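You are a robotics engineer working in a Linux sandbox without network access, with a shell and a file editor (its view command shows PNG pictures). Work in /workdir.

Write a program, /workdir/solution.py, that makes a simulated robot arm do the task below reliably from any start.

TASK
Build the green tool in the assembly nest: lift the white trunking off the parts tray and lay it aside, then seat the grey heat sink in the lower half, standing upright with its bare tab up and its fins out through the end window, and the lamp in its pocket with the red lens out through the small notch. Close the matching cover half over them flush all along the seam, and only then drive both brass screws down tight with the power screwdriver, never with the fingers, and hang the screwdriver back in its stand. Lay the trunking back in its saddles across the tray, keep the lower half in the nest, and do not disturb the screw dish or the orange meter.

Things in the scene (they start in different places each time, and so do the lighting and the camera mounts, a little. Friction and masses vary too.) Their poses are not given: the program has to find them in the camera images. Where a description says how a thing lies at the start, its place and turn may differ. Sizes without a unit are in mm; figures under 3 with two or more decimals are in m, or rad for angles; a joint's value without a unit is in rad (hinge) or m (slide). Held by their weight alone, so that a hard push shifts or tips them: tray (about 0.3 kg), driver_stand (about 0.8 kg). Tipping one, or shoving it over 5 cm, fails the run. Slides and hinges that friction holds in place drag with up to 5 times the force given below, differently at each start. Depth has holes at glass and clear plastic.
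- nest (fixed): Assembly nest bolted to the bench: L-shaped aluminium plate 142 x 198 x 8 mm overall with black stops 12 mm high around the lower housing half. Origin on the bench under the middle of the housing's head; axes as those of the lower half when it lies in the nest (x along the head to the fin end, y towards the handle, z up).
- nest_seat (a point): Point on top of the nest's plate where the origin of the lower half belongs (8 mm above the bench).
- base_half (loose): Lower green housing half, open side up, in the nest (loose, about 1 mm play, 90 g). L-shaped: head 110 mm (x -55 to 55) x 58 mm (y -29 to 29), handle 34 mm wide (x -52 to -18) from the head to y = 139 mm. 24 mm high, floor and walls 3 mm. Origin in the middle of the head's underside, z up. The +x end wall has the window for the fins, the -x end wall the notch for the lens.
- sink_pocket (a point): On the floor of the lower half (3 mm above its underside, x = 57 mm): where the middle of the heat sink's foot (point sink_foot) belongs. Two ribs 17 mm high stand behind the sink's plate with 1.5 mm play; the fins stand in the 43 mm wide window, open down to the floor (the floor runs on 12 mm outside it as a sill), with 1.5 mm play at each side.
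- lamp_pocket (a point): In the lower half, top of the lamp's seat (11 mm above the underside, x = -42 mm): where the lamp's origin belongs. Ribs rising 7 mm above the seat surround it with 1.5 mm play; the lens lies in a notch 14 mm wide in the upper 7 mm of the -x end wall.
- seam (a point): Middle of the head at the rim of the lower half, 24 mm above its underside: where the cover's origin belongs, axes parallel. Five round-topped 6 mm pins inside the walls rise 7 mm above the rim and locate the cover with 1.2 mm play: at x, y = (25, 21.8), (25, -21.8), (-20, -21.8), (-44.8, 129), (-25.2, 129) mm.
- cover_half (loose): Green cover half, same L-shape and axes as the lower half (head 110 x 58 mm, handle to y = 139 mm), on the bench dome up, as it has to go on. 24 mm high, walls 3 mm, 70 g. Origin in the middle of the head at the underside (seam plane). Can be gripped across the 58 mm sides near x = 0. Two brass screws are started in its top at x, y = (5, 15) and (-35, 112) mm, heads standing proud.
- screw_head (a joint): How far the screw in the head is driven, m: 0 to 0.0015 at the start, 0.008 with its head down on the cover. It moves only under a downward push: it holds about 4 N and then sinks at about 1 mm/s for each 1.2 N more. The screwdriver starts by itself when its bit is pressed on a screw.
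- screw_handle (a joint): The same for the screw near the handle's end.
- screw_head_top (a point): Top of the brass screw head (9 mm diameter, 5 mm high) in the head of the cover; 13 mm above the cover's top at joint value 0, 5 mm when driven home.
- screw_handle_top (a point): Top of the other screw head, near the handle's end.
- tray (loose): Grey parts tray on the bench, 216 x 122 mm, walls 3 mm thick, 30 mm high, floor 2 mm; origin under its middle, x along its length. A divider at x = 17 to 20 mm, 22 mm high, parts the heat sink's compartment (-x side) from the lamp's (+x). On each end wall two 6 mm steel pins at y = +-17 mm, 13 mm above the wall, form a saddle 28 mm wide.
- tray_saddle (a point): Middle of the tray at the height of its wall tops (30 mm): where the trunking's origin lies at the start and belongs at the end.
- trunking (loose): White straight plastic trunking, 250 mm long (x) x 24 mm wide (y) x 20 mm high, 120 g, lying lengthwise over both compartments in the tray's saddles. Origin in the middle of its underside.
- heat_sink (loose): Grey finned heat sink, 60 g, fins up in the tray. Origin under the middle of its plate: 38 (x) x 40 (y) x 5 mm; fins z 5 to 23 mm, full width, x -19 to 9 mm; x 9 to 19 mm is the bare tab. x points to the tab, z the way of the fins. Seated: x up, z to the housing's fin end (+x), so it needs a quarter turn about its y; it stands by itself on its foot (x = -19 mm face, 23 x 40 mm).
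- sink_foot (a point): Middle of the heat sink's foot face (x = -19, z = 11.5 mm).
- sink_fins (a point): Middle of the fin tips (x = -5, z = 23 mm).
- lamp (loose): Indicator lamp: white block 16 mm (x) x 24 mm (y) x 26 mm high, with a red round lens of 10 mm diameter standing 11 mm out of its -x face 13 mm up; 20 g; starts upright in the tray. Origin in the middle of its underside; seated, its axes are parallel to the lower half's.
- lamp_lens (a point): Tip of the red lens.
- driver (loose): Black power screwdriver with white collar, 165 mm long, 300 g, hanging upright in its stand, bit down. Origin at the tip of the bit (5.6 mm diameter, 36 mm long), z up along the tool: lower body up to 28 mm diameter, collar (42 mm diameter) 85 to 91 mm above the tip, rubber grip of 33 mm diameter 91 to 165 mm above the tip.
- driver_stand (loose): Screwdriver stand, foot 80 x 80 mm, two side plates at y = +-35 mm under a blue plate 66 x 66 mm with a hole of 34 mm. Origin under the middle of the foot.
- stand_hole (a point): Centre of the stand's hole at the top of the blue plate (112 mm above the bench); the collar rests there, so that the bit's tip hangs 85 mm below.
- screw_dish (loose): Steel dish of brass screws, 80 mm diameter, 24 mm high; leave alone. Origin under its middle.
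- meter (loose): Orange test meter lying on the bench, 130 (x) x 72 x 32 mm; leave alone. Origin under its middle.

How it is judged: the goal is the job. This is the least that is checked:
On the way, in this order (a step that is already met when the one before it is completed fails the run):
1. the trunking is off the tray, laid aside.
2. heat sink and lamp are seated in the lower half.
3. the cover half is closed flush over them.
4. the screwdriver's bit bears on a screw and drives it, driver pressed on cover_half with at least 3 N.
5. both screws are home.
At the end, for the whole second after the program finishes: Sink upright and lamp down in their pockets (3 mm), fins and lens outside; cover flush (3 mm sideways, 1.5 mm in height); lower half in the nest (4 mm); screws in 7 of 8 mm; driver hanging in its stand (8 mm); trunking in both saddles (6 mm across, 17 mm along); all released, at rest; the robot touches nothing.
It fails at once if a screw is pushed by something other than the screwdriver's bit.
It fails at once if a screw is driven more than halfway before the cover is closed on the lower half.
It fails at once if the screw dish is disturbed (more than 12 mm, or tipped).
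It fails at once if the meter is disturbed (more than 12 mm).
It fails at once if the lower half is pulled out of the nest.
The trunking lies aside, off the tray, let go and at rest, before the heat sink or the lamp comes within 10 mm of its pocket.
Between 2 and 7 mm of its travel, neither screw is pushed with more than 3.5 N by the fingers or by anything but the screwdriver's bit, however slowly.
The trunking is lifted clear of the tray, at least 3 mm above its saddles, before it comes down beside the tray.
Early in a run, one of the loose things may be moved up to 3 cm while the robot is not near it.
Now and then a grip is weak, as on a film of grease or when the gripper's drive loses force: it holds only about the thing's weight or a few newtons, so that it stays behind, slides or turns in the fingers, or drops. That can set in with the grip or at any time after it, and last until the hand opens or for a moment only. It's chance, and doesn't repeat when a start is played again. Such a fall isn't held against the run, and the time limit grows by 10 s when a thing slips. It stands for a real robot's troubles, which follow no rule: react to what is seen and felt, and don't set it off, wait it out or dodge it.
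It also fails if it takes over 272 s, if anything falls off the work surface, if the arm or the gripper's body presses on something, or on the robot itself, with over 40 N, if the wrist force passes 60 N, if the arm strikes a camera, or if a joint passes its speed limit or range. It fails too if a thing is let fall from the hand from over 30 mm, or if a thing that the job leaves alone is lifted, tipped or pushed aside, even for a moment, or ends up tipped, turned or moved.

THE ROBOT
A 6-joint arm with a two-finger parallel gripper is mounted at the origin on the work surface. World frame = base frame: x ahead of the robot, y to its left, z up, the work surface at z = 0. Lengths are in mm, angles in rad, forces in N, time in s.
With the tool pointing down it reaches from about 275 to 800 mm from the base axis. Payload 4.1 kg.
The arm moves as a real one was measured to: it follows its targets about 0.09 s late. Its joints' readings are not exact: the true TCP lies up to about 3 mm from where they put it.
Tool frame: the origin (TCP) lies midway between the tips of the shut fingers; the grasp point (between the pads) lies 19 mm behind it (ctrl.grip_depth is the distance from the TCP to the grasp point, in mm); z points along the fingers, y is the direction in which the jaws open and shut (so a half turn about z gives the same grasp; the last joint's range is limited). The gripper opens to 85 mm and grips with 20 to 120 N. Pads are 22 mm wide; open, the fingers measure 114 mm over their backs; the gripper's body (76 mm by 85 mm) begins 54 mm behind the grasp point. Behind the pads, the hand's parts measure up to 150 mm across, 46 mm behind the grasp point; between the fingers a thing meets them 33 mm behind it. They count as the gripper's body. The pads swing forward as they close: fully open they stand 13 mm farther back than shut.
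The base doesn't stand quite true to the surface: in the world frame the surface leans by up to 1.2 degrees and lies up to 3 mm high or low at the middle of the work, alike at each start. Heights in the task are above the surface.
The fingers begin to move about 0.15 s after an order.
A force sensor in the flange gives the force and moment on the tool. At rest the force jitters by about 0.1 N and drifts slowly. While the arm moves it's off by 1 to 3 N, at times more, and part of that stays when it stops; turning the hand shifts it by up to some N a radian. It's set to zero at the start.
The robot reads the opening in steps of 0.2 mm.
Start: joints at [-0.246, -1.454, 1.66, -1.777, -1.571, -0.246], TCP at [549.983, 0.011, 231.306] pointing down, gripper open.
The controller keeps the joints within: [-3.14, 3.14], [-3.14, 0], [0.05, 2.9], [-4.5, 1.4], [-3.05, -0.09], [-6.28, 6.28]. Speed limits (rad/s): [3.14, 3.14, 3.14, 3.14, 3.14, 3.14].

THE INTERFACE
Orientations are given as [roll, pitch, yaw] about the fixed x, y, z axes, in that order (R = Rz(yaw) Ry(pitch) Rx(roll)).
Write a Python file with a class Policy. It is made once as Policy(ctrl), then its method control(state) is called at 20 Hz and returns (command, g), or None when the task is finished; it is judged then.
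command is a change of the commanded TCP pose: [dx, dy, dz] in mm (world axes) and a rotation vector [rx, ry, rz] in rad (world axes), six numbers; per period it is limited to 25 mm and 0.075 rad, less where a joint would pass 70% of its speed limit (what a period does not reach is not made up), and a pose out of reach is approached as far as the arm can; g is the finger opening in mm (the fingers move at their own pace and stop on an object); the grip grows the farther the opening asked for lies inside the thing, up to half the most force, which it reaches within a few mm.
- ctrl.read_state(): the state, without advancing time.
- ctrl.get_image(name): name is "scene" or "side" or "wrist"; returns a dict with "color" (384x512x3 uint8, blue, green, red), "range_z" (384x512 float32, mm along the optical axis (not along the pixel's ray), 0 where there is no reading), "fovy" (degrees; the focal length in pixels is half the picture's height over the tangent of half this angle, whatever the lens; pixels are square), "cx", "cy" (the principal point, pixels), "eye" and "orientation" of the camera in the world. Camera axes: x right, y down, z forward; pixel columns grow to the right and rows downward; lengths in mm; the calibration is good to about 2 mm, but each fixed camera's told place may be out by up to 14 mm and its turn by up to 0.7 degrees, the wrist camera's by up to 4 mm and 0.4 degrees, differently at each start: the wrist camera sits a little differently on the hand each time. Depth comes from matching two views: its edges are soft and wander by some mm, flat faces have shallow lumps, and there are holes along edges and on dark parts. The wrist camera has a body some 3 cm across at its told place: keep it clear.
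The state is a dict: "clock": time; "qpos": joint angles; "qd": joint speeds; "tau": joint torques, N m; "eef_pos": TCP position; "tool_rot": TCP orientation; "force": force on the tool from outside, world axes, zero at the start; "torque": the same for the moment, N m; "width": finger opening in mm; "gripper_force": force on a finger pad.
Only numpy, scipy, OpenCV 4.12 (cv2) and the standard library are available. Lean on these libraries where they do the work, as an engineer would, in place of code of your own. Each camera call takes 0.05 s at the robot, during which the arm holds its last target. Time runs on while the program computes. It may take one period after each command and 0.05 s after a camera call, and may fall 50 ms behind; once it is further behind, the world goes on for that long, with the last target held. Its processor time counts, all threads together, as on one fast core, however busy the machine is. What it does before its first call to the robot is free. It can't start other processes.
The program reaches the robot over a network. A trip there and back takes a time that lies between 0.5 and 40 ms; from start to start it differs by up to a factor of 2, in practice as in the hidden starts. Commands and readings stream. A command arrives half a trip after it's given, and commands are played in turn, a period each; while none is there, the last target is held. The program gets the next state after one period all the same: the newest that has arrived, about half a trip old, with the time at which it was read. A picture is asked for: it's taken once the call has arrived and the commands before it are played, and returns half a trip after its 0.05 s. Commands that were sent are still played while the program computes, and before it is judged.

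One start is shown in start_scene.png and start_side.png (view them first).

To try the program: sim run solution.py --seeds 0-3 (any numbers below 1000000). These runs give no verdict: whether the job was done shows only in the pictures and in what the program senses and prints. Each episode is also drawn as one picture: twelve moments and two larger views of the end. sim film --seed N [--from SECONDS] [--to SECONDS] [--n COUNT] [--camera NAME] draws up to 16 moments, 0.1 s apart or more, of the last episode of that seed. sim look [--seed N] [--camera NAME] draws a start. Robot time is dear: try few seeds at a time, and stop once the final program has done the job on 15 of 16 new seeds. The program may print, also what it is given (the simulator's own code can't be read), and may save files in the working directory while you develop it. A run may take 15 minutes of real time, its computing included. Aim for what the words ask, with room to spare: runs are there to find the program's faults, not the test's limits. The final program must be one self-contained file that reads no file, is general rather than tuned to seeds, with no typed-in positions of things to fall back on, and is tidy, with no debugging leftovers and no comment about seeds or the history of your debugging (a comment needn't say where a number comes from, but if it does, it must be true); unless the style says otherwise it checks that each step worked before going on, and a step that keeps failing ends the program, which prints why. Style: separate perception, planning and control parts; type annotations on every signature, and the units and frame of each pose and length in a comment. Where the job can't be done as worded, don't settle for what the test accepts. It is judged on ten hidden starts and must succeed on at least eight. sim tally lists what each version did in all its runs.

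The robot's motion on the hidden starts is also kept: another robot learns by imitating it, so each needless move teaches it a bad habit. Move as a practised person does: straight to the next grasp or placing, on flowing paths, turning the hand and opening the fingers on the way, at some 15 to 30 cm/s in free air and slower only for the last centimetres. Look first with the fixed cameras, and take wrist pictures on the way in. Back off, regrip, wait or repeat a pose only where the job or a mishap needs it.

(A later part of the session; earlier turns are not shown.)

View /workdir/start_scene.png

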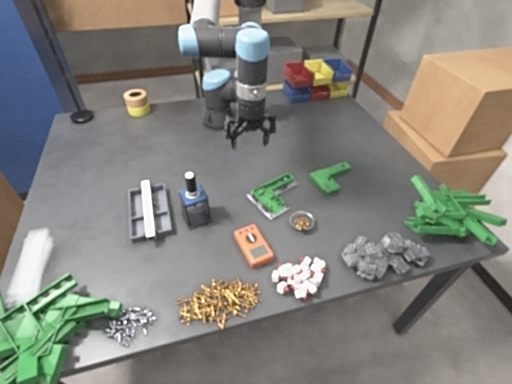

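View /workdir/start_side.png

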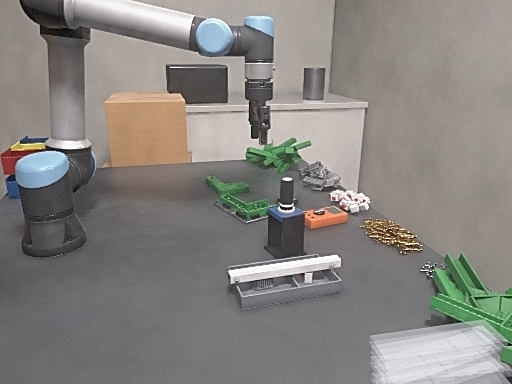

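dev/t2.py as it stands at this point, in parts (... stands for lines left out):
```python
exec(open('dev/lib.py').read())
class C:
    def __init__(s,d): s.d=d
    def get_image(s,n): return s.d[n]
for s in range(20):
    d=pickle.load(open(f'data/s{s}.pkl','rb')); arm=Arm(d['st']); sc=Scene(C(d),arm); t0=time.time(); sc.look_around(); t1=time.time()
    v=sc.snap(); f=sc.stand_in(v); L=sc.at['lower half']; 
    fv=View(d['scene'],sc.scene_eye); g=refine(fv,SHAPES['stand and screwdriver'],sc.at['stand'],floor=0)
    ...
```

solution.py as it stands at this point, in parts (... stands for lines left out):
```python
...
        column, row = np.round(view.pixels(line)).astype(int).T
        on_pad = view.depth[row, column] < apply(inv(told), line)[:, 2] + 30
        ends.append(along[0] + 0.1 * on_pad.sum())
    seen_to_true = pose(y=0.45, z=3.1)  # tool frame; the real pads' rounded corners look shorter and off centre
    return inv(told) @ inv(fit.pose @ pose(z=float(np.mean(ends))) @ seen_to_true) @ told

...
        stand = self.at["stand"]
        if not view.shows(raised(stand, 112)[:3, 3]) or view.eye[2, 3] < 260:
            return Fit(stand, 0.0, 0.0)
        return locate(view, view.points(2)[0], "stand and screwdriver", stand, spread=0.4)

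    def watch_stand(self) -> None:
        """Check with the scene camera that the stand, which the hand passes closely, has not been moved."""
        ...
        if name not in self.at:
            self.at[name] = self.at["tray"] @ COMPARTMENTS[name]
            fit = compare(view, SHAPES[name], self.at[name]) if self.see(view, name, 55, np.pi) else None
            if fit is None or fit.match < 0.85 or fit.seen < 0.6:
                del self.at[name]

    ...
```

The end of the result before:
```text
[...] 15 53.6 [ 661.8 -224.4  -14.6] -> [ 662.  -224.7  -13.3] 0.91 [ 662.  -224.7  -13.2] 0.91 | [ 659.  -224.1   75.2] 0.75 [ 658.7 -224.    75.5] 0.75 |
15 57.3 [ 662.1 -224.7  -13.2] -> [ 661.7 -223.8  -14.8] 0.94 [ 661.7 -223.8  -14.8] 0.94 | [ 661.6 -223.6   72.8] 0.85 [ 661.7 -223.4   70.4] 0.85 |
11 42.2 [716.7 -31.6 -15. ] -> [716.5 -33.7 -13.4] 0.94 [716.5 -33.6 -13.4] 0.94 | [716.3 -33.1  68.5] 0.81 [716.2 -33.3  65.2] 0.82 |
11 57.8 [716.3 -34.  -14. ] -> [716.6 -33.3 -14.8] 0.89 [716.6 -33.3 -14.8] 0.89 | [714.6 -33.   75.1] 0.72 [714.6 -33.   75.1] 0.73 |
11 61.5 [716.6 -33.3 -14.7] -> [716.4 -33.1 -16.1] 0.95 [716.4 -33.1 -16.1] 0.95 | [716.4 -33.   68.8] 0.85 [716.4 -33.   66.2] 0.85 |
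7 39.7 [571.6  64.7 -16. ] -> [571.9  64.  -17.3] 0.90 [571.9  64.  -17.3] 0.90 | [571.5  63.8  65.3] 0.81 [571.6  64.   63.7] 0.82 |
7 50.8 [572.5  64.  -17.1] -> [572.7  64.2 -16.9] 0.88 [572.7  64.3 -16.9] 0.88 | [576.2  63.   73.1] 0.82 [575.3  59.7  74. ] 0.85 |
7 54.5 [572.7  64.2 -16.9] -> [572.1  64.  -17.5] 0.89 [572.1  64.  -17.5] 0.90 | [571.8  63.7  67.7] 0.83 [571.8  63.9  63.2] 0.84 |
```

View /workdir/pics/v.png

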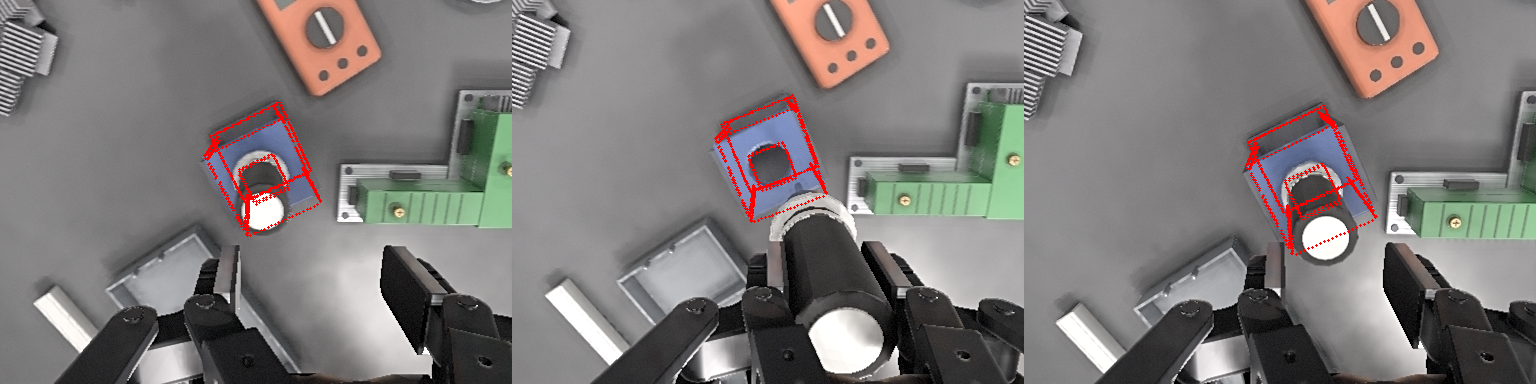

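```bash
cd /workdir && cat > /tmp/e14.py <<'E'
exec(open('dev/ed.py').read())
F('b_perc.py').r("seen_to_true = pose(y=0.45, z=3.1)","seen_to_true = pose(y=-0.4, z=3.1)")
d=F('d_ctrl.py')
d.r('''        return locate(view, view.points(2)[0], "stand and screwdriver", stand, spread=0.4)
''','''        fit = locate(view, view.points(2)[0], "stand and screwdriver", stand, spread=0.4)
        crosswise = refine(view, SHAPES["stand and screwdriver"], fit.pose @ pose(yaw=np.pi / 2), floor=0)
        return max(fit, crosswise, key=lambda fit: fit.match)  # from above it is all but square
''')
d.r("fit.match < 0.85 or fit.seen < 0.6","fit.match < 0.88 or fit.seen < 0.4")
E
python3 /tmp/e14.py; cat > dev/t2.py <<'E'
exec(open('dev/lib.py').read())
class C:
    def __init__(s,d): s.d=d
    def get_image(s,n): return s.d[n]
for s in range(20):
    d=pickle.load(open(f'data/s{s}.pkl','rb')); arm=Arm(d['st']); sc=Scene(C(d),arm); t0=time.process_time(); sc.look_around(); t1=time.process_time()
    f=sc.stand_in(sc.snap())
    print(s,'%.2f'%(t1-t0),'stand',show(sc.at['stand'])[[0,1,5]],'%.2f %.2f'%(f.match,f.seen),'cover',show(sc.at['cover'])[[0,1,5]],'nest',show(sc.at['nest'])[[0,1,5]],'spot',(sc.spot_for('trunking',sc.at['trunking'])-sc.at['trunking'])[:2,3])
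E
python3 dev/t2.py; cat src/a_head.py src/b_perc.py src/c_plan.py src/d_ctrl.py > solution.py; awk 'length>120{print FILENAME": "FNR": "length}' src/*.py; python3 -m pyflakes solution.py 2>&1 | head
```

```bash
cd /workdir && sed -n 1,330p src/d_ctrl.py
```

```bash
cd /workdir && sed -n 331,900p src/d_ctrl.py
```

```text
0 1.96 stand [659.22 220.05 -14.85] 0.00 0.00 cover [565.44 304.71  27.02] nest [ 545.07 -142.23    2.  ] spot [ -30. -135.]
1 1.53 stand [ 596.69 -254.3     4.49] 0.00 0.00 cover [ 445.76 -200.13 -179.24] nest [596.33  39.98  22.65] spot [  0. 135.]
2 1.49 stand [609.1  195.23   3.64] 0.00 0.00 cover [556.28 421.55 173.92] nest [481.42 -42.1   -5.19] spot [ -30. -135.]
3 1.53 stand [ 674.62 -133.52    3.33] 0.00 0.00 cover [522.87 192.01   0.76] nest [555.15 -55.26  23.56] spot [   0. -135.]
4 1.58 stand [ 694.89 -151.35   14.69] 0.00 0.00 cover [ 519.8  -112.1   115.06] nest [510.2   39.31  -1.5 ] spot [-75. 135.]
5 1.49 stand [675.78 130.43   1.23] 0.00 0.00 cover [542.48 351.27   2.28] nest [539.86  13.69  -7.  ] spot [ 30. 135.]
6 1.48 stand [685.63 126.37  -3.37] 0.00 0.00 cover [433.36 476.98 175.44] nest [551.97  -6.64 -17.22] spot [  15. -135.]
7 1.57 stand [571.62  63.77 163.99] 0.96 1.00 cover [ 561.61 -328.94  -66.73] nest [470.15 -38.93 -12.95] spot [  0. 135.]
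8 1.47 stand [603.51 116.05 -11.55] 0.92 1.00 cover [ 395.61  369.12 -160.25] nest [507.87   6.01  -5.47] spot [  0. 135.]
9 1.55 stand [583.39 -81.39  -0.23] 0.96 1.00 cover [572.6  340.8   59.39] nest [571.49  53.3   30.73] spot [ -30. -135.]
10 1.96 stand [659.34 138.82  11.9 ] 0.90 1.00 cover [ 483.07 -353.58   -6.08] nest [ 499.63 -132.28    2.62] spot [ -15. -135.]
11 2.08 stand [717.04 -33.17 -13.33] 0.00 0.00 cover [ 526.93 -280.36  136.25] nest [533.83 -65.95 -16.48] spot [-15. 135.]
12 1.61 stand [ 586.59 -231.75    7.86] 0.00 0.00 cover [ 467.3  -371.13   59.24] nest [496.11 -17.82 -18.58] spot [-30. 135.]
13 1.87 stand [ 638.07 -178.43    5.54] 0.00 0.00 cover [ 584.   -318.12   93.42] nest [490.25 -23.44 -29.53] spot [-75. 120.]
14 2.09 stand [711.94  80.64  17.14] 0.00 0.00 cover [ 387.09 -316.26  -75.19] nest [ 577.88 -177.69  -18.47] spot [  0. 135.]
15 1.76 stand [ 656.97 -225.05  -15.38] 0.00 0.00 cover [ 545.47 -356.12   78.61] nest [456.6  -85.31 -22.43] spot [  30. -135.]
16 1.53 stand [ 696.07 -161.81    4.97] 0.00 0.00 cover [ 416.73 -382.22   -5.92] nest [ 482.52 -147.25    5.63] spot [  0. 135.]
17 1.83 stand [546.26  85.35   3.37] 0.92 1.00 cover [ 499.71 -266.58   -6.84] nest [486.91 -46.78  17.31] spot [  0. 135.]
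18 1.67 stand [643.89 100.04 176.84] 0.93 1.00 cover [ 554.3  -358.4    50.38] nest [ 515.47 -106.07  -29.65] spot [  0. 135.]
19 1.60 stand [ 566.65 -109.17  -11.54] 0.96 1.00 cover [ 496.02 -298.54   13.67] nest [541.52  10.04 -11.06] spot [-15. 135.]
src/b_perc.py: 351: 121
src/b_perc.py: 449: 123
src/c_plan.py: 155: 121
src/c_plan.py: 160: 125
src/d_ctrl.py: 374: 131
src/d_ctrl.py: 421: 124
src/d_ctrl.py: 427: 126
src/d_ctrl.py: 514: 123
src/d_ctrl.py: 520: 133
src/d_ctrl.py: 632: 122
src/d_ctrl.py: 793: 124
solution.py:12:1: 'collections.abc.Iterable' imported but unused
```

```text

# ======================================================================================
# Control
# ======================================================================================

PERIOD = 0.05                                       # s
CRUISE, APPROACH, CLOSE, CREEP = 280.0, 130.0, 60.0, 7.0  # mm/s
FINGER_SPEED = 145.0                                # mm/s
SMOOTHING = np.hanning(10)[1:-1]                    # weights over the last lead poses
TRIES = 5                                           # of each step
FIRM = 15.0                                         # N on a pad; less is a weak grip


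class Arm:
    """Smooth motion: a lead pose runs along a queue, and the arm is sent its moving average."""

    def __init__(self, state: dict[str, Any]) -> None:
        self.state = state
        self.bench = np.eye(4)  # the bench frame in the world frame
        self.opening = 85.0     # mm, as ordered
        self.track = deque([self.tool] * 10, maxlen=10)  # the last poses sent
        self.lead = deque([self.tool] * len(SMOOTHING), maxlen=len(SMOOTHING))
        self.queue: deque[Pose] = deque()

    @property
    def tool(self) -> Pose:
        """Where the TCP is."""
        return inv(self.bench) @ pose(*self.state["eef_pos"], *self.state["tool_rot"])

    @property
    def sent(self) -> Pose:
        """Where the TCP was last told to be."""
        return self.track[-1]

    @property
    def end(self) -> Pose:
        """Where the TCP will be when the queue is played."""
        return self.queue[-1] if self.queue else self.lead[-1]

    def rebase(self, bench: Pose) -> None:
        """Adopt the bench frame (pose in the world frame) while at rest."""
        self.bench = bench
        self.track.extend([self.tool] * len(self.track))
        self.hold(self.tool)

    def go(self, poses: Sequence[Pose], speed: float) -> None:
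        """Queue a way through the poses at speed (mm/s; turns count by TURN_ARM)."""
        way = np.array([self.end, *poses])
        turns = Rotation.from_matrix(way[:, :3, :3])
        lengths = np.hypot(np.linalg.norm(np.diff(way[:, :3, 3], axis=0), axis=1),
                           TURN_ARM * (turns[1:] * turns[:-1].inv()).magnitude())
        along = np.r_[0, np.cumsum(np.maximum(lengths / speed, least_times(way)) + 1e-7)]  # s
        ticks = np.linspace(0, along[-1], int(np.ceil(along[-1] / PERIOD)) + 1)[1:]
        out = np.tile(np.eye(4), (len(ticks), 1, 1))
        out[:, :3, :3] = Slerp(along, turns)(ticks).as_matrix()
        out[:, :3, 3] = np.stack([np.interp(ticks, along, way[:, k, 3]) for k in range(3)], 1)
        self.queue.extend(out)

    def halt(self) -> None:
        """Stop at once where the arm is, which also takes the load off a contact."""
        self.hold(moved(self.sent, (self.tool - self.sent)[:3, 3]))

    def hold(self, tool: Pose) -> None:
        """Drop the queue and order this pose at once, without smoothing."""
        self.queue.clear()
        self.lead.extend([tool] * len(SMOOTHING))

    def rise(self, height: float) -> None:
        """Add a rise (mm) to this period's command, without smoothing."""
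        self.lead.extend([raised(tool, height) for tool in self.lead])

    def resync(self) -> None:
        """The robot drops what it cannot do of a command: if the free TCP is off the track sent, allow for that."""
        tool, track = self.tool, np.array(self.track)
        turns = Rotation.from_matrix(tool[:3, :3] @ track[:, :3, :3].transpose(0, 2, 1)).as_rotvec()
        misses = np.c_[tool[:3, 3] - track[:, :3, 3], TURN_ARM * turns]  # mm
        miss = min(np.linspace(misses[:-1], misses[1:], 20).reshape(-1, 6), key=lambda m: m @ m)
        if np.linalg.norm(miss) > 2.5 and np.linalg.norm(self.state["force"]) < 8:
            self.track.extend([nudged(sent, miss[:3], miss[3:] / TURN_ARM) for sent in track])

    def command(self) -> Array:
        """This period's change of the commanded pose (mm and rad, world axes)."""
        self.resync()
        self.lead.append(self.queue.popleft() if self.queue else self.lead[-1])
        recent = np.array(self.lead)
        target = rigid(Rotation.from_matrix(recent[:, :3, :3]).mean(SMOOTHING),
                       np.average(recent[:, :3, 3], axis=0, weights=SMOOTHING))
        shift, turn = target[:3, 3] - self.sent[:3, 3], turn_between(self.sent, target)
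        excess = max(np.linalg.norm(shift) / 16, np.linalg.norm(turn) / 0.07, 1)
        self.track.append(nudged(self.sent, shift / excess, turn / excess))
        return np.r_[self.bench[:3, :3] @ shift, self.bench[:3, :3] @ turn] / excess


@dataclass
class Load:
    """What the hand carries."""
    name: str
    grip: Pose      # the part in the tool frame
    width: float    # mm, the part between the pads
    source: Pose    # the TCP when the part was gripped
    target: Pose    # where the part is to go
    lifting: bool = True     # it has not yet left the air above its source
    returning: bool = False  # it is being put back where it was gripped
    weak: bool = False       # the grip has lost its force


class Scene:
    """What is known of the things on the bench, and the pictures that keep it up to date."""

    def __init__(self, ctrl: Any, arm: Arm) -> None:
        self.ctrl, self.arm = ctrl, arm
        self.mount = np.eye(4)           # the wrist camera's true pose in its told frame
        self.tool_in_eye = np.eye(4)     # the TCP in the wrist camera's frame
        self.scene_eye = np.eye(4)       # the scene camera's corrected pose
        self.at: dict[str, Pose] = {}    # where each part was last seen or put
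        self.clutter = np.zeros((0, 3))  # mm, points on all other things
        self.ground = 0.0                # mm, the bench's height at the place last looked at

    def look_around(self) -> None:
        """Calibrate the cameras, and find the bench and the large parts."""
        image = self.ctrl.get_image("wrist")
        self.mount = mount_correction(image, self.arm.tool, self.arm.state["width"])
        view = View(image, told_eye(image) @ self.mount)
        self.tool_in_eye = inv(view.eye) @ self.arm.tool
        self.arm.rebase(bench_under(view.points(3)[0]))
        view.eye = inv(self.arm.bench) @ view.eye
        fixed = [fixed_view(self.ctrl.get_image(name)) for name in ("scene", "side")]
        self.at, self.clutter = survey(fixed)
        self.scene_eye = fixed[0].eye

        # What the wrist camera sees too tells by how much the fixed cameras are out.
        points, colours = view.points(2)
        lower = locate(view, only(points, is_green(colours)), "lower half", self.at["lower half"], spread=0.2)
        stand = self.stand_in(view)
        shift = np.zeros(3)  # mm
        if stand.good:
            shift[:2] = (stand.pose - self.at["stand"])[:2, 3]
        elif lower.good:
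            afar = [refine(other, SHAPES["lower half"], self.at["lower half"], floor=0).pose for other in fixed]
            shift[:2] = (lower.pose - np.mean(afar, axis=0))[:2, 3]
        self.at = {name: moved(at, shift) for name, at in self.at.items()}
        self.clutter, self.scene_eye = self.clutter + shift, moved(self.scene_eye, shift)
        if lower.good:
            self.put("lower half", lower.pose)
        if stand.good:
            self.put("stand", stand.pose)

    def put(self, name: str, at: Pose) -> None:
        """Note a part's pose, and that of what goes with it."""
        if name == "stand" and self.seated("screwdriver"):
            self.at["screwdriver"] = moved(self.at["screwdriver"], (at - self.at[name])[:3, 3])
        if name == "lower half":
            self.at["nest"] = raised(at, -NEST_SEAT)
        self.at[name] = at

    def snap(self) -> View:
        """Take a wrist picture."""
        image = self.ctrl.get_image("wrist")
        return View(image, inv(self.arm.bench) @ told_eye(image) @ self.mount)

    def obstacles(self, *without: str) -> Array:
        """Points (mm) on everything but the parts named."""
        parts = [apply(at, skin(SHAPES[name], 3)) for name, at in self.at.items() if name not in without]
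        return np.concatenate([self.clutter, *parts])

    def note_ground(self, view: View, at: Pose) -> None:
        """Measure the bench's height under a pose."""
        self.ground = float(apply(view.bench(), at[:3, 3] * [1, 1, 0])[2])

    def stand_in(self, view: View) -> Fit:
        """The stand with the screwdriver, if the wrist picture takes it in."""
        stand = self.at["stand"]
        if not view.shows(raised(stand, 112)[:3, 3]) or view.eye[2, 3] < 260:
            return Fit(stand, 0.0, 0.0)
        fit = locate(view, view.points(2)[0], "stand and screwdriver", stand, spread=0.4)
        crosswise = refine(view, SHAPES["stand and screwdriver"], fit.pose @ pose(yaw=np.pi / 2), floor=0)
        return max(fit, crosswise, key=lambda fit: fit.match)  # from above it is all but square

    def watch_stand(self) -> None:
        """Check with the scene camera that the stand, which the hand passes closely, has not been moved."""
        stand = self.at["stand"]
        if np.linalg.norm((self.arm.tool - stand)[:2, 3]) > 170:
            view = View(self.ctrl.get_image("scene"), self.scene_eye)
            fit = refine(view, SHAPES["stand and screwdriver"], stand, floor=0)
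            if not fit.good:
                fit = find_stand(view, stand[:3, 3], 60)
            if fit.good and distance(fit.pose, stand) > 9:
                self.put("stand", fit.pose)

    def update(self, view: View, name: str) -> bool:
        """Refine a part's pose by a picture that may show it only in part; returns whether it did."""
        fit = refine(view, SHAPES[name], self.at[name], floor=0)
        if name != "lower half" and fit.match < (0.93 if name == "tray" else 0.75):  # it may have been moved
            fit = max(fit, locate(view, view.points(2)[0], name, self.at[name], spread=0.2), key=lambda f: f.match)
        if fit.good:
            self.put(name, fit.pose)
        return fit.good

    def see(self, view: View, name: str, radius: float = 45.0, spread: float = 0.3) -> bool:
        """Look for a part within radius (mm) and spread (rad) of its last pose; returns whether it is there."""
        guess = self.at[name]
        self.note_ground(view, guess)
        points, _ = view.points(2)
        for other in {"tray", "lower half"} - {name}:
            points = only(points, ~within(points, SHAPES[other], self.at[other], 3))
        lying, floor = on_bench(SHAPES[name], guess, self.ground + 1), None
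        if distance(lying, guess) < 8:
            guess, floor = lying, self.ground + 1 - lying[2, 3]
        fit = locate(view, points, name, guess, radius, spread, floor)
        if fit.good:
            self.put(name, fit.pose)
        return fit.good

    def look_in_tray(self, view: View, name: str) -> None:
        """Note heat sink or lamp, if it is not yet found and the picture shows it plainly in its compartment."""
        if name not in self.at:
            self.at[name] = self.at["tray"] @ COMPARTMENTS[name]
            fit = compare(view, SHAPES[name], self.at[name]) if self.see(view, name, 55, np.pi) else None
            if fit is None or fit.match < 0.88 or fit.seen < 0.4:
                del self.at[name]

    def recognise(self, view: View, name: str) -> bool:
        """Look for a part in any pose among what else a wrist picture shows; returns whether it is there."""
        for other in ("tray", "lower half", "stand"):
            if view.shows(apply(self.at[other], skin(SHAPES[other], 20))).mean() > 0.4:
                self.update(view, other)
        odd = strangers(view, self.others(name), 3.5, (view.eye @ self.tool_in_eye)[2, 3] - 15)
        at, score = self.at[name], 0.0
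        for clump in self.candidates(odd, name, 2.5)[:3]:
            if score < 0.65:
                at, score = max((at, score), identify(view, name, clump), key=lambda found: found[1])
        if score < 0.5:
            return False
        if name == "screwdriver":  # round, so its turn about its own axis is ours to choose
            at = at @ pose(yaw=np.arctan2(at[2, 1], at[2, 0]))
        elif angle_between(at, levelled(at)) < 0.25:
            flat = refine(view, SHAPES[name], levelled(at))
            if flat.match > compare(view, SHAPES[name], at).match - 0.05:
                at = flat.pose
        if name == "trunking":
            at = which_way_up(view, at, self.at[name])
        self.put(name, at)
        self.note_ground(view, at)

        # The hand may now have to reach in beside other things, which this picture shows more exactly.
        self.clutter = self.clutter[~within(self.clutter, SHAPES[name], at, 3)]
        self.clutter = np.r_[self.clutter, odd[self.by_clutter(odd, 12) & ~within(odd, SHAPES[name], at, 5)][::3]]
        return True

    def others(self, name: str) -> dict[str, Pose]:
        """The poses of all parts but one."""
        return {other: at for other, at in self.at.items() if other != name}

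    def by_clutter(self, points: Array, margin: float) -> Array:
        """Which points (mm) lie within margin (mm) of the things to be left alone, seen from above."""
        return cKDTree(self.clutter[:, :2]).query(points[:, :2], distance_upper_bound=margin)[0] < margin

    def candidates(self, points: Array, name: str, cell: float) -> list[Array]:
        """The clumps among points (mm; grid cell in mm) that could be a lost part, nearest its last pose first."""
        sizes = np.sort(np.ptp(skin(SHAPES[name], 20), axis=0))  # mm
        found = clumps(points[~self.by_clutter(points, 5)], cell, 0.3 * sizes[0] * sizes[1])
        return sorted(found, key=lambda clump: np.linalg.norm(clump.mean(0)[:2] - self.at[name][:2, 3]))

    def stray_places(self, name: str) -> list[Array]:
        """Places (mm) where the scene camera shows something new, nearest a lost part's last pose first."""
        odd = strangers(View(self.ctrl.get_image("scene"), self.scene_eye), self.others(name), 9, 90)
        places = [clump.mean(0) for clump in self.candidates(odd, name, 5.0)]
        return [p for p in places if p[0] > 100 and WORK_RING[0] < np.hypot(*p[:2]) < WORK_RING[1]]

    def seat_of(self, name: str, like: Pose | None = None) -> Pose:
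        """Where a part belongs; for a symmetric part, the way round that is nearest like, or its last pose."""
        seat = self.at[SEATS[name].host] @ SEATS[name].pose
        yaw = heading(inv(seat) @ (self.at[name] if like is None else like))
        return seat @ pose(yaw={"screwdriver": yaw, "trunking": np.pi * round(yaw / np.pi)}.get(name, 0))

    def spot_for(self, name: str, like: Pose) -> Pose:
        """A free place on the bench for a part, turned as in like, on its way from there to its seat."""
        return free_spot(self.obstacles(name), SHAPES[name], like, self.seat_of(name), self.ground)

    def off_seat(self, name: str) -> Array:
        """How far (mm, along the host's axes) any corner of a part lies from where it belongs."""
        corners = np.array(SHAPES[name])[:, CORNERS].reshape(-1, 3)
        host = inv(self.at[SEATS[name].host])
        return np.abs(apply(host @ self.at[name], corners) - apply(host @ self.seat_of(name), corners)).max(0)

    def seated(self, name: str) -> bool:
        return name in self.at and bool(np.all(self.off_seat(name) < SEATS[name].play))

    def inspect(self, view: View, name: str) -> bool:
        """Measure a part that should be in its seat; returns whether it is."""
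        host = SEATS[name].host
        if name == "cover":  # it hides its host, so the bench around it is the reference for its height
            fit = refine(view, SHAPES[name], self.seat_of(name), FREE)
            at = raised(inv(view.bench()) @ fit.pose, self.at["nest"][2, 3])
        else:
            self.update(view, host)
            if name == "trunking":
                fit = locate(view, view.points(2)[0], name, self.seat_of(name), spread=0.1, floor=None)
            else:
                fit = refine(view, SHAPES[name], self.seat_of(name), (0, 1, 2) if name == "screwdriver" else FLAT)
            at = fit.pose
        self.put(name, at)
        return fit.good and label_agrees(view, name, at) and self.seated(name)


class Job:
    """The task, as routines that yield once per control period."""

    def __init__(self, ctrl: Any, arm: Arm) -> None:
        self.arm, self.scene = arm, Scene(ctrl, arm)
        self.load: Load | None = None
        self.missing: str | None = None  # a part that has to be looked for
        self.loose = {0, 1}              # the screws that are not yet home

    # ---- The steps. Each can be begun again after a mishap. ----

    def run(self) -> Steps:
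        self.scene.look_around()
        yield
        yield from self.persist("lay the trunking aside", self.clear_tray)
        yield from self.persist("seat the heat sink", lambda: self.install("heat sink"))
        yield from self.persist("seat the lamp", lambda: self.install("lamp", "heat sink"))
        yield from self.persist("close the cover", lambda: self.install("cover"))
        yield from self.persist("drive the screws and hang the screwdriver", self.fasten)
        yield from self.persist("lay the trunking back", lambda: self.install("trunking"))
        yield from self.wait(len(self.arm.queue) + len(SMOOTHING))

    def persist(self, title: str, step: Callable[[], Steps]) -> Steps:
        """Carry out a step, recovering from mishaps a few times before giving up."""
        for attempt in range(TRIES):
```

```text
            try:
                if attempt:
                    yield from self.recover()
                yield from step()
                self.report(f"done: {title}")
                return
            except Mishap as why:
                self.report(f"mishap: {why}")
                last = why
        raise Failure(f"could not {title}: {last}")

    def report(self, news: str) -> None:
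        print(f"{self.arm.state['clock']:5.1f} s  {news}")

    def clear_tray(self) -> Steps:
        scene = self.scene
        bar = apply(scene.at["trunking"], skin(SHAPES["trunking"], 20))
        if bar[:, 2].max() > 30 or within(bar, SHAPES["tray"], scene.at["tray"], 15).any():
            yield from self.fetch("trunking", lambda: scene.spot_for("trunking", levelled(scene.at["trunking"])))
            view = yield from self.set_down(scene.spot_for("trunking", levelled(scene.at["trunking"])))
            scene.look_in_tray(view, "heat sink")

    def install(self, *names: str) -> Steps:
        """Put each part in its seat unless it is there, and check all of them afterwards."""
        scene = self.scene
        for name in names:
            if name not in scene.at:
                yield from self.scan_tray(name)
            if not scene.seated(name):
                yield from self.fetch(name, lambda: scene.seat_of(name))
                yield from self.insert()
                yield from self.withdraw([name, *(other for other in names if other != name)])

    def fasten(self) -> Steps:
        scene = self.scene
        if not scene.seated("screwdriver"):
            yield from self.rehang()
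        if not self.loose:
            return
        over_screw = scene.at["cover"] @ pose(*SCREWS[min(self.loose)], SCREW_PROUD)
        yield from self.fetch("screwdriver", lambda: moved(levelled(scene.at["screwdriver"]),
                                                           (over_screw - scene.at["screwdriver"])[:3, 3]))
        for _ in range(2 * len(SCREWS)):  # the screw nearer the stand comes last
            yield from self.drive(max(self.loose, key=lambda k: distance(scene.at["cover"] @ pose(*SCREWS[k]), scene.at["stand"])))
            if not self.loose:
                break
        else:
            raise Mishap("a screw does not go home")
        yield from self.insert()
        yield from self.withdraw(["screwdriver"])

    def scan_tray(self, name: str) -> Steps:
        """Find heat sink or lamp, which no earlier picture has shown, on the way to it."""
        scene, tray, tool = self.scene, self.scene.at["tray"], self.arm.end
        look = pose(tray[0, 3], tray[1, 3], 125, yaw=heading(tool)) @ pose(-35, -22) @ DOWN
        look[:2, 3] += (tool - look)[:2, 3] * min(1.0, 40 / max(np.linalg.norm((tool - look)[:2, 3]), 1))
        view = yield from self.approach(look, raised(look, -30), 56)
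        scene.update(view, "tray")
        yield
        scene.put(name, scene.at["tray"] @ COMPARTMENTS[name])
        if not (scene.see(view, name, 55, np.pi) or scene.recognise(view, name)):
            self.missing = name
            raise Mishap(f"the {name} is not in the tray")

    # ---- Picking ----

    def planner(self, name: str) -> GraspPlanner:
        scene = self.scene
        ground = min(scene.ground, apply(scene.at[name], skin(SHAPES[name], 20))[:, 2].min())  # mm
        return GraspPlanner(scene.obstacles(name), ground, self.arm.end, self.arm.state["qpos"][5])

    def fetch(self, name: str, target: Callable[[], Pose]) -> Steps:
        """Pick a part up in a grip with which it can go to its target, turning it over first if it must."""
        for _ in range(TRIES):
            choice = self.planner(name).choose(GRASPS[name], self.scene.at[name], [target()])
            yield
            if choice is None:
                rolled = name == "trunking" and self.scene.at[name][2, 2] < 0.7
                yield from self.roll_over() if rolled else self.turn_over(name)
            elif (yield from self.pick(name, choice)):
                return
        raise Failure(f"the {name} cannot be brought into a good grip")

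    def pick(self, name: str, choice: Choice) -> Steps:
        """Grip a part and begin to lift it; returns False if it is found to lie too differently."""
        arm, scene, grasp = self.arm, self.scene, choice.grasp
        expected = scene.at[name]
        tall = name == "screwdriver" and scene.seated(name)
        ahead, back = VIEWPOINTS[name]
        tool = expected @ grasp.tool
        view = yield from self.approach(tool @ pose(ahead, 0, -back), tool @ pose(0.7 * ahead, 0, 35 - back), grasp.opening)
        if not (yield from self.sight(view, name)):
            self.missing = name
            raise Mishap(f"the {name} is not where it was")
        if angle_between(expected, scene.at[name]) > 0.35:
            return False
        if distance(expected, scene.at[name]) > 8 and not self.planner(name).choose([grasp], scene.at[name], [choice.target]):
            return False

        tool = scene.at[name] @ grasp.tool
        arm.queue.clear()
        arm.go([tool @ pose(z=-62 if tall else -38), tool @ pose(z=-8)], APPROACH)
        arm.go([tool], CLOSE)
        if name == "heat sink":
            yield
            scene.look_in_tray(view, "lamp")
        yield from self.wait(len(arm.queue) + 2)
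        arm.opening = grasp.width + 4
        yield from self.wait(1 + round((grasp.opening - arm.opening) / (FINGER_SPEED * PERIOD)))
        for squeeze in (-2.5, -1, 0.5, 2, 3.5, 5):  # mm; closing gently does not jam the part down
            arm.opening = grasp.width - squeeze
            yield
        if self.loose and name != "screwdriver":
            scene.watch_stand()
        yield from self.wait(3)
        if arm.state["gripper_force"] < FIRM or abs(arm.state["width"] + 1.5 - grasp.width) > 2.5:
            arm.opening = grasp.opening
            yield from self.wait(6)
            raise Mishap(f"the fingers did not close firmly on the {name}")
        self.load = Load(name, inv(grasp.tool), grasp.width, tool, choice.target)
        arm.go([raised(tool, 95 if tall else 22)], APPROACH)
        return True

    def sight(self, view: View, name: str) -> Steps:
        """Measure the part about to be gripped, and what it rests in; returns whether it is seen."""
        scene = self.scene
        if name == "trunking" and "heat sink" not in scene.at and scene.seated(name):
            points, _ = view.points(2)
            first = locate(view, points, "tray and trunking", scene.at["tray"], radius=60)
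            yield
            second = refine(view, SHAPES["tray and trunking"], first.pose @ FLIP, floor=0)
            best = max(first, second, key=lambda fit: fit.match)  # only the divider tells the ends apart
            if best.good:
                scene.put("tray", best.pose)
                scene.put(name, scene.seat_of(name))
            yield
        elif name == "screwdriver" and scene.seated(name):
            stand = scene.stand_in(view)
            if stand.good:
                scene.put("stand", stand.pose)
                yield
                if scene.inspect(view, name):
                    return True
        elif name in ("heat sink", "lamp") and distance(scene.at[name], scene.at["tray"]) < 125:
            scene.update(view, "tray")
            yield
        return scene.see(view, name) or (name != "trunking" and scene.recognise(view, name))

    # ---- Placing ----

    def regard_load(self, view: View) -> None:
        """Measure how the load sits in the fingers."""
        load = self.load
        grip = fit_in_hand(view, load.name, view.eye @ self.scene.tool_in_eye, load.grip)
        if grip is None:
            raise Mishap(f"the {load.name} is not seen in the fingers")
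        turned, load.grip = angle_between(grip, load.grip), grip
        if turned > 0.4:
            raise Mishap(f"the {load.name} has turned in the fingers")

    def attentively(self, routine: Callable[[], Steps]) -> Steps:
        """Carry out a routine; if the grip wavers, look at the load and take the routine up anew from there."""
        for _ in range(TRIES):
            try:
                return (yield from routine())
            except Waver:
                yield
                self.load.weak = self.arm.state["gripper_force"] < FIRM
                self.regard_load(self.scene.snap())
        raise Mishap(f"the grip on the {self.load.name} keeps failing")

    def carry(self, place: Pose, look: float, hover: float) -> Steps:
        """Bring the load to look (mm) above a pose and on to hover (mm); returns the picture taken on the way."""
        return (yield from self.attentively(
            lambda: self.approach(*(raised(place @ inv(self.load.grip), height) for height in (look, hover)))))

    def insert(self) -> Steps:
        """Carry the load to its seat, lower it in and let go."""
        arm, scene, load = self.arm, self.scene, self.load
        seat, gripped = SEATS[load.name], load.grip
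        if load.name == "screwdriver" and load.grip[2, 2] < -0.9:
            load.target = arm.end @ load.grip
        for _ in range(2):
            view = yield from self.carry(scene.seat_of(load.name, load.target), seat.look, max(seat.look - 30, seat.clear))
            scene.update(view, seat.host)
            yield
            self.regard_load(view)
            yield
            place = scene.seat_of(load.name, load.target)
            shifted = load.name != "screwdriver" and (distance(gripped, load.grip) > 2.5 or angle_between(gripped, load.grip) > 0.06)
            if shifted and not self.planner(load.name).can_place(place @ inv(load.grip), load.width):
                raise Mishap(f"the {load.name} has shifted in the fingers")
            if (yield from self.attentively(lambda: self.lower_into(place, seat))):
                yield from self.release()
                return
            arm.go([raised(place @ inv(load.grip), seat.clear)], CLOSE)
        raise Mishap(f"the {load.name} catches on the {seat.host}")

    def lower_into(self, place: Pose, seat: Seat) -> Steps:
        """Lower the load to a pose, slowly where it could catch; returns whether it got there."""
        arm = self.arm
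        tool = place @ inv(self.load.grip)

        def down_to(height: float, speed: float) -> None:
            """Queue a descent to a height (mm) above the seat at speed (mm/s), unless the load is already lower."""
            arm.go([raised(tool, min(height, (arm.end - tool)[2, 3]))], speed)

        arm.queue.clear()
        down_to(seat.clear, APPROACH)
        down_to(seat.tight[0], CLOSE)
        yield from self.wait(len(arm.queue) - 1)
        for _ in range(4):
            down_to(seat.tight[1], seat.speed)
            down_to(2, CLOSE)
            down_to(-1, CREEP)
            force = yield from self.descend()
            if force is None or (arm.tool - tool)[2, 3] < 2.5:
                return True
            if np.linalg.norm(force[:2]) < 0.25 * force[2]:
                break
            tool = moved(tool, [*(0.5 * force[:2] / np.linalg.norm(force[:2])), 0])  # give way to a slope
            arm.go([raised(tool, (arm.end - tool)[2, 3] + 0.5)], CREEP)
        return False

    def set_down(self, spot: Pose) -> Steps:
        """Put the load on the bench, as nearly at spot as its grip allows; returns the picture taken on the way."""
        arm, scene, load = self.arm, self.scene, self.load
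        view = yield from self.carry(spot, 50, 30)
        scene.note_ground(view, spot)
        grip = fit_in_hand(view, load.name, view.eye @ scene.tool_in_eye, load.grip)
        if grip is not None:
            spot, load.grip = resting(load.name, spot, spot @ inv(load.grip) @ grip, grip), grip
        yield
        yield from self.attentively(lambda: self.lower_onto_bench(spot, 20.0 if grip is None else 2.0))
        yield from self.release()
        arm.go([raised(arm.end, 25)], APPROACH)
        yield from self.wait(len(arm.queue) - 2)
        return view

    def lower_onto_bench(self, spot: Pose, doubt: float) -> Steps:
        """Lower the load, posed as in spot, until it touches the bench, which may be up to doubt (mm) early."""
        arm, load, ground = self.arm, self.load, self.scene.ground
        tool = on_bench(SHAPES[load.name], spot, ground) @ inv(load.grip)
        tips = apply(tool, skin(fingers(load.width), 3))[:, 2].min() - ground  # mm
        arm.queue.clear()
        for height, speed in ((doubt + 14, APPROACH), (doubt - min(tips, 0), CLOSE)):
            arm.go([raised(tool, min(height, (arm.end - tool)[2, 3]))], speed)
        yield from self.wait(len(arm.queue))
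        arm.go([raised(tool, -min(3, tips + 1))], CREEP)
        yield from self.descend()

    def descend(self) -> Steps:
        """Play the queue until the load touches; returns the force (N) of the touch, or None."""
        arm = self.arm
        history = deque([arm.state["force"]] * 8, maxlen=8)
        for _ in range(len(arm.queue) + len(SMOOTHING)):
            yield from self.wait(1)
            force = arm.state["force"] - np.median(history, axis=0)
            speed = distance(arm.lead[0], arm.lead[-1]) / (PERIOD * len(arm.lead))  # mm/s
            if force[2] > 3.5 + 0.06 * speed:
                arm.halt()
                return force
            history.append(arm.state["force"])
        return None

    def release(self, play: float = 8.0) -> Steps:
        """Let go of the load, with the fingers play (mm) wider than it."""
        arm, load = self.arm, self.load
        self.scene.put(load.name, arm.end @ load.grip)
        self.load = None
        arm.opening = load.width + play
        arm.hold(moved(arm.end, arm.end[:3, 2] * [1.5, 1.5, 0]))  # the pads spring back and would drag the part
        for _ in range(12):
            yield
            if arm.state["width"] > load.width + 1:
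                return
        raise Mishap("the fingers do not open")

    def withdraw(self, names: Sequence[str]) -> Steps:
        """Rise from the first part named; check on the way that it, and any other in sight, is in its seat."""
        arm = self.arm
        if names[0] == "trunking":  # far enough ahead to see its end
            arm.go([raised(arm.end, 40), raised(arm.end @ pose(x=45), 125)], 1.5 * APPROACH)
            yield from self.wait(len(arm.queue) + len(SMOOTHING))
        else:
            arm.go([raised(arm.end, 125 if names[0] == "screwdriver" else 100)], APPROACH)
            yield from self.wait(len(arm.queue) - 3)
        view = self.scene.snap()
        for name in names:
            yield
            if name != names[0] and compare(view, SHAPES[name], self.scene.at[name]).seen < 0.8:
                continue
            if not self.scene.inspect(view, name):
                self.missing = name
                raise Mishap(f"the {name} is not properly in its seat")

    # ---- Screws ----

    def drive(self, screw: int) -> Steps:
        """Set the bit on a screw, push until it is home, and check it on the way up."""
        arm, scene, load = self.arm, self.scene, self.load
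        head = pose(*SCREWS[screw], SCREW_PROUD, yaw=heading(inv(scene.at["cover"]) @ arm.end @ load.grip))  # cover frame
        view = yield from self.carry(scene.at["cover"] @ head, 38, 14)
        self.check_screws(view)
        yield
        self.regard_load(view)
        if screw not in self.loose:
            return
        free = arm.state["force"][2]  # N, the reading without contact
        yield from self.attentively(lambda: self.set_bit(scene.at["cover"] @ head))
        if (yield from self.press(scene.at["cover"] @ head @ inv(load.grip), free)):
            self.loose.discard(screw)
        arm.go([raised(arm.end, 22)], CLOSE)
        if screw in self.loose or not self.loose:
            arm.go([raised(arm.end, 45)], APPROACH)
            yield from self.wait(len(arm.queue) - 1)
            self.check_screws(scene.snap())

    def set_bit(self, head: Pose) -> Steps:
        """Bring the bit to just above a screw's head, given as the screwdriver's pose when it touches."""
        arm, tool = self.arm, head @ inv(self.load.grip)
        arm.queue.clear()
        arm.go([raised(tool, float(np.clip((arm.end - tool)[2, 3], 2.5, 9))), raised(tool, 2.5)], CLOSE)
        arm.go([raised(tool, 1.5)], CREEP)
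        yield from self.wait(len(arm.queue) + 2)

    def press(self, tool: Pose, free: float) -> Steps:
        """Push a screw down until it stops; returns whether that was at its home.

        tool is the TCP's pose with the bit on an undriven screw, free the force reading (N) without contact.
        """
        arm, running = self.arm, 0.0       # N, the push while the screw sinks
        travel = SCREW_PROUD - SCREW_HOME  # mm
        for _ in range(round(10 / PERIOD)):
            push, depth = arm.state["force"][2] - free, (tool - arm.tool)[2, 3]
            if depth < travel - 2:
                running = max(running, push)
            if push > 31 or (push > max(running + 9, 16) and depth > travel - 1):
                return bool(depth > travel - 1.5)
            if depth > travel + 7 or self.load.weak:
                break
            arm.rise(-PERIOD * float(np.clip(0.4 * (35 - push), 1, 6.5)))
            yield
        arm.go([raised(arm.end, 25)], CLOSE)
        yield from self.wait(len(arm.queue))
        raise Mishap("the grip on the screwdriver is too weak to push with")

    def check_screws(self, view: View) -> None:
        """Measure the closed cover, and which of the screws in sight still stand proud."""
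        fit = refine(view, SHAPES["cover"], self.scene.at["cover"], floor=-32)
        if not fit.good:
            raise Mishap("the cover is not seen on the lower half")
        self.scene.put("cover", fit.pose)
        left = [screw_travel_left(view, fit.pose, screw) for screw in range(len(SCREWS))]  # mm
        self.loose |= {screw for screw, gap in enumerate(left) if gap > 1.2}
        self.loose -= {screw for screw, gap in enumerate(left) if gap < 0.5}

    # ---- Recovering ----

    def recover(self) -> Steps:
        """Empty the hand safely and find any part that is missing."""
        arm = self.arm
        arm.queue.clear()
        if self.load:
            try:
                yield from self.unload()
            except Slip as why:
                self.report(f"mishap: {why}")
        if self.missing:
            yield from self.find(self.missing)

    def unload(self) -> Steps:
        """Put the load back where it came from if that is just below, else in a safe place."""
        arm, scene, load = self.arm, self.scene, self.load
        if load.lifting:
            load.returning = True
            yield from self.wait(6)
            arm.go([raised(load.source, min(3, (arm.end - load.source)[2, 3]))], 25)
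            arm.go([load.source], CREEP)
            yield from self.descend()
            yield from self.release()
        elif load.name == "screwdriver":
            yield from self.insert()
            yield from self.withdraw([load.name])
        else:
            now = arm.end @ load.grip
            yield from self.set_down(scene.spot_for(load.name, resting(load.name, now, now, load.grip)))

    def find(self, name: str) -> Steps:
        """Look for a part from above its last pose, then wherever the scene camera shows something new."""
        arm, scene = self.arm, self.scene
        places = deque([apply(scene.at[name], skin(SHAPES[name], 20)).mean(0)])
        for tried in range(4):
            if not places:
                break
            ahead, height = (-25, 150) if name in ("heat sink", "lamp") else (0, 230)  # mm
            look = pose(*places.popleft()[:2], height, yaw=heading(arm.end)) @ pose(ahead, -22) @ DOWN
            look[:2, 3] *= np.clip(np.linalg.norm(look[:2, 3]), 340, 740) / np.linalg.norm(look[:2, 3])
            arm.go([raised(arm.end, 30)], APPROACH)
            self.travel(look)
            yield from self.wait(len(arm.queue) // 2)
            arm.opening = 85
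            yield from self.wait(len(arm.queue) + len(SMOOTHING))
            view = scene.snap()
            by_seat = np.linalg.norm((scene.at[name] - scene.seat_of(name))[:2, 3]) < 15
            if (by_seat and scene.inspect(view, name)) or scene.recognise(view, name):
                self.missing = None
                return
            if not tried:
                places.extend(scene.stray_places(name))
        raise Mishap(f"the {name} cannot be found")

    def turn_over(self, name: str) -> Steps:
        """Move a part that no one grip can take to its seat to a free place, stood as usefully as can be."""
        scene, planner = self.scene, self.planner(name)
        choices = []
        for rest in RESTS[name]:
            targets = spun(scene.spot_for(name, tipped_to(scene.at[name], rest)))
            grasps = RESCUE_GRASPS.get(name, GRASPS[name])
            yield
            if not planner.choose(grasps, scene.at[name], targets):
                continue
            onward = []
            for target in targets:
                onward.append(planner.onward(name, target, scene.seat_of(name, target)))
                yield
            choices.append(planner.choose(grasps, scene.at[name], targets, onward))
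            if choices[-1].cost < 2 * DETOUR:
                break
        if not choices:
            raise Mishap(f"there is no room to grip the {name}")
        choice = min(choices, key=lambda choice: choice.cost)
        yield
        if (yield from self.pick(name, choice)):
            yield from self.set_down(choice.target)

    def roll_over(self) -> Steps:
        """Tip the fallen trunking past its balance in a free place, so that it settles a quarter turn on."""
        arm, scene = self.arm, self.scene
        grasps, leanings = toppling(scene.at["trunking"])
        targets = []
        for leaning in itertools.chain(*map(spun, leanings)):
            with suppress(Mishap):
                targets.append(raised(scene.spot_for("trunking", leaning), 9))
            yield
        choice = targets and self.planner("trunking").choose(
            grasps, scene.at["trunking"], targets, [distance(t, scene.at["trunking"]) / TURN_ARM for t in targets])
        if not choice:
            raise Mishap("there is no room to roll the trunking over")
        if not (yield from self.pick("trunking", choice)):
            return
        scene.note_ground((yield from self.carry(choice.target, 45, 25)), choice.target)
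        yield from self.attentively(lambda: self.lower_onto_bench(choice.target, 2.0))
        yield from self.release(play=4)
        arm.go([moved(arm.end, -arm.end[:3, 2] * [25, 25, 5])], CLOSE / 2)  # the upper pad draws it over
        self.missing = "trunking"
        yield from self.find("trunking")

    def rehang(self) -> Steps:
        """Pick the fallen screwdriver up by its side and hang it in its stand."""
        hangers = [self.scene.at["stand"] @ HANGER @ pose(yaw=yaw) for yaw in all_round(np.pi / 6)]
        for _ in range(TRIES):
            choice = self.planner("screwdriver").choose(RESCUE_GRASPS["screwdriver"], self.scene.at["screwdriver"], hangers)
            if choice is None:
                break
            if (yield from self.pick("screwdriver", choice)):
                yield from self.insert()
                yield from self.withdraw(["screwdriver"])
                return
        raise Mishap("there is no room to grip the fallen screwdriver")

    # ---- Moving ----

    def travel(self, goal: Pose) -> None:
        """Queue a free way to a TCP pose."""
        opening = 4.0 * np.ceil(max(self.arm.opening, self.arm.state["width"]) / 4)
        body = [skin(fingers(opening) + hand_body(opening), 22)]
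        carried = [self.load.name] if self.load else []
        body += [apply(self.load.grip, skin(SHAPES[name], 20)) for name in carried]
        way = route(self.scene.obstacles(*carried), self.arm.end, goal, np.concatenate(body), self.arm.state["qpos"][5])
        self.arm.go(way, CRUISE)

    def approach(self, look: Pose, hover: Pose, opening: float | None = None) -> Steps:
        """Go to the TCP pose look and drift on to hover; returns the picture taken on the way.

        The fingers go to the opening (mm) meanwhile.
        """
        self.arm.opening = opening or self.arm.opening
        self.travel(look)
        yield from self.wait(len(self.arm.queue))
        self.arm.go([hover], CLOSE)
        yield from self.wait(4)
        view = self.scene.snap()
        yield from self.wait(1)
        return view

    def wait(self, periods: int) -> Steps:
        """Let the arm move on, watching for a knock and for a failing grip."""
        for _ in range(periods):
            yield
            if np.linalg.norm(self.arm.state["force"]) > 42:
                self.arm.halt()
                raise Mishap("the hand ran into something")
            if self.load:
                self.feel_grip()

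    def feel_grip(self) -> None:
        """Stop the arm and raise a mishap if the load is gone, or the grip has weakened or come back."""
        arm, load = self.arm, self.load
        was_weak, load.weak = load.weak, arm.state["gripper_force"] < (2 * FIRM if load.weak else FIRM)
        lost = load.weak and arm.state["width"] < arm.opening + 0.7
        offset = (arm.tool - load.source)[:3, 3]  # mm
        load.lifting &= bool(np.linalg.norm(offset[:2]) < 12 and offset[2] < 100)
        if not lost and (load.weak == was_weak or load.returning):
            return
        arm.hold(arm.sent)
        if not lost:
            raise (Mishap if load.lifting else Waver)(f"the grip on the {load.name} is weak")
        if not load.lifting:
            self.scene.put(load.name, on_bench(SHAPES[load.name], arm.tool @ load.grip, 0))
            self.missing = load.name
        self.load = None
        raise Slip(f"the {load.name} slipped out of the fingers")


class Policy:
    def __init__(self, ctrl: Any) -> None:
        for shape in SHAPES.values():  # fill the caches before the clock starts
            creases(shape), skin(shape, 3), skin(shape, 20)
        self.arm = Arm(ctrl.read_state())
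        self.job = Job(ctrl, self.arm)
        self.steps = self.job.run()

    def control(self, state: dict[str, Any]) -> tuple[Array, float] | None:
        self.arm.state = state
        try:
            next(self.steps)
        except StopIteration:
            return None
        except (Mishap, Failure) as why:
            print(f"Stopped: {why}.")
            return None
        return self.arm.command(), self.arm.opening
```

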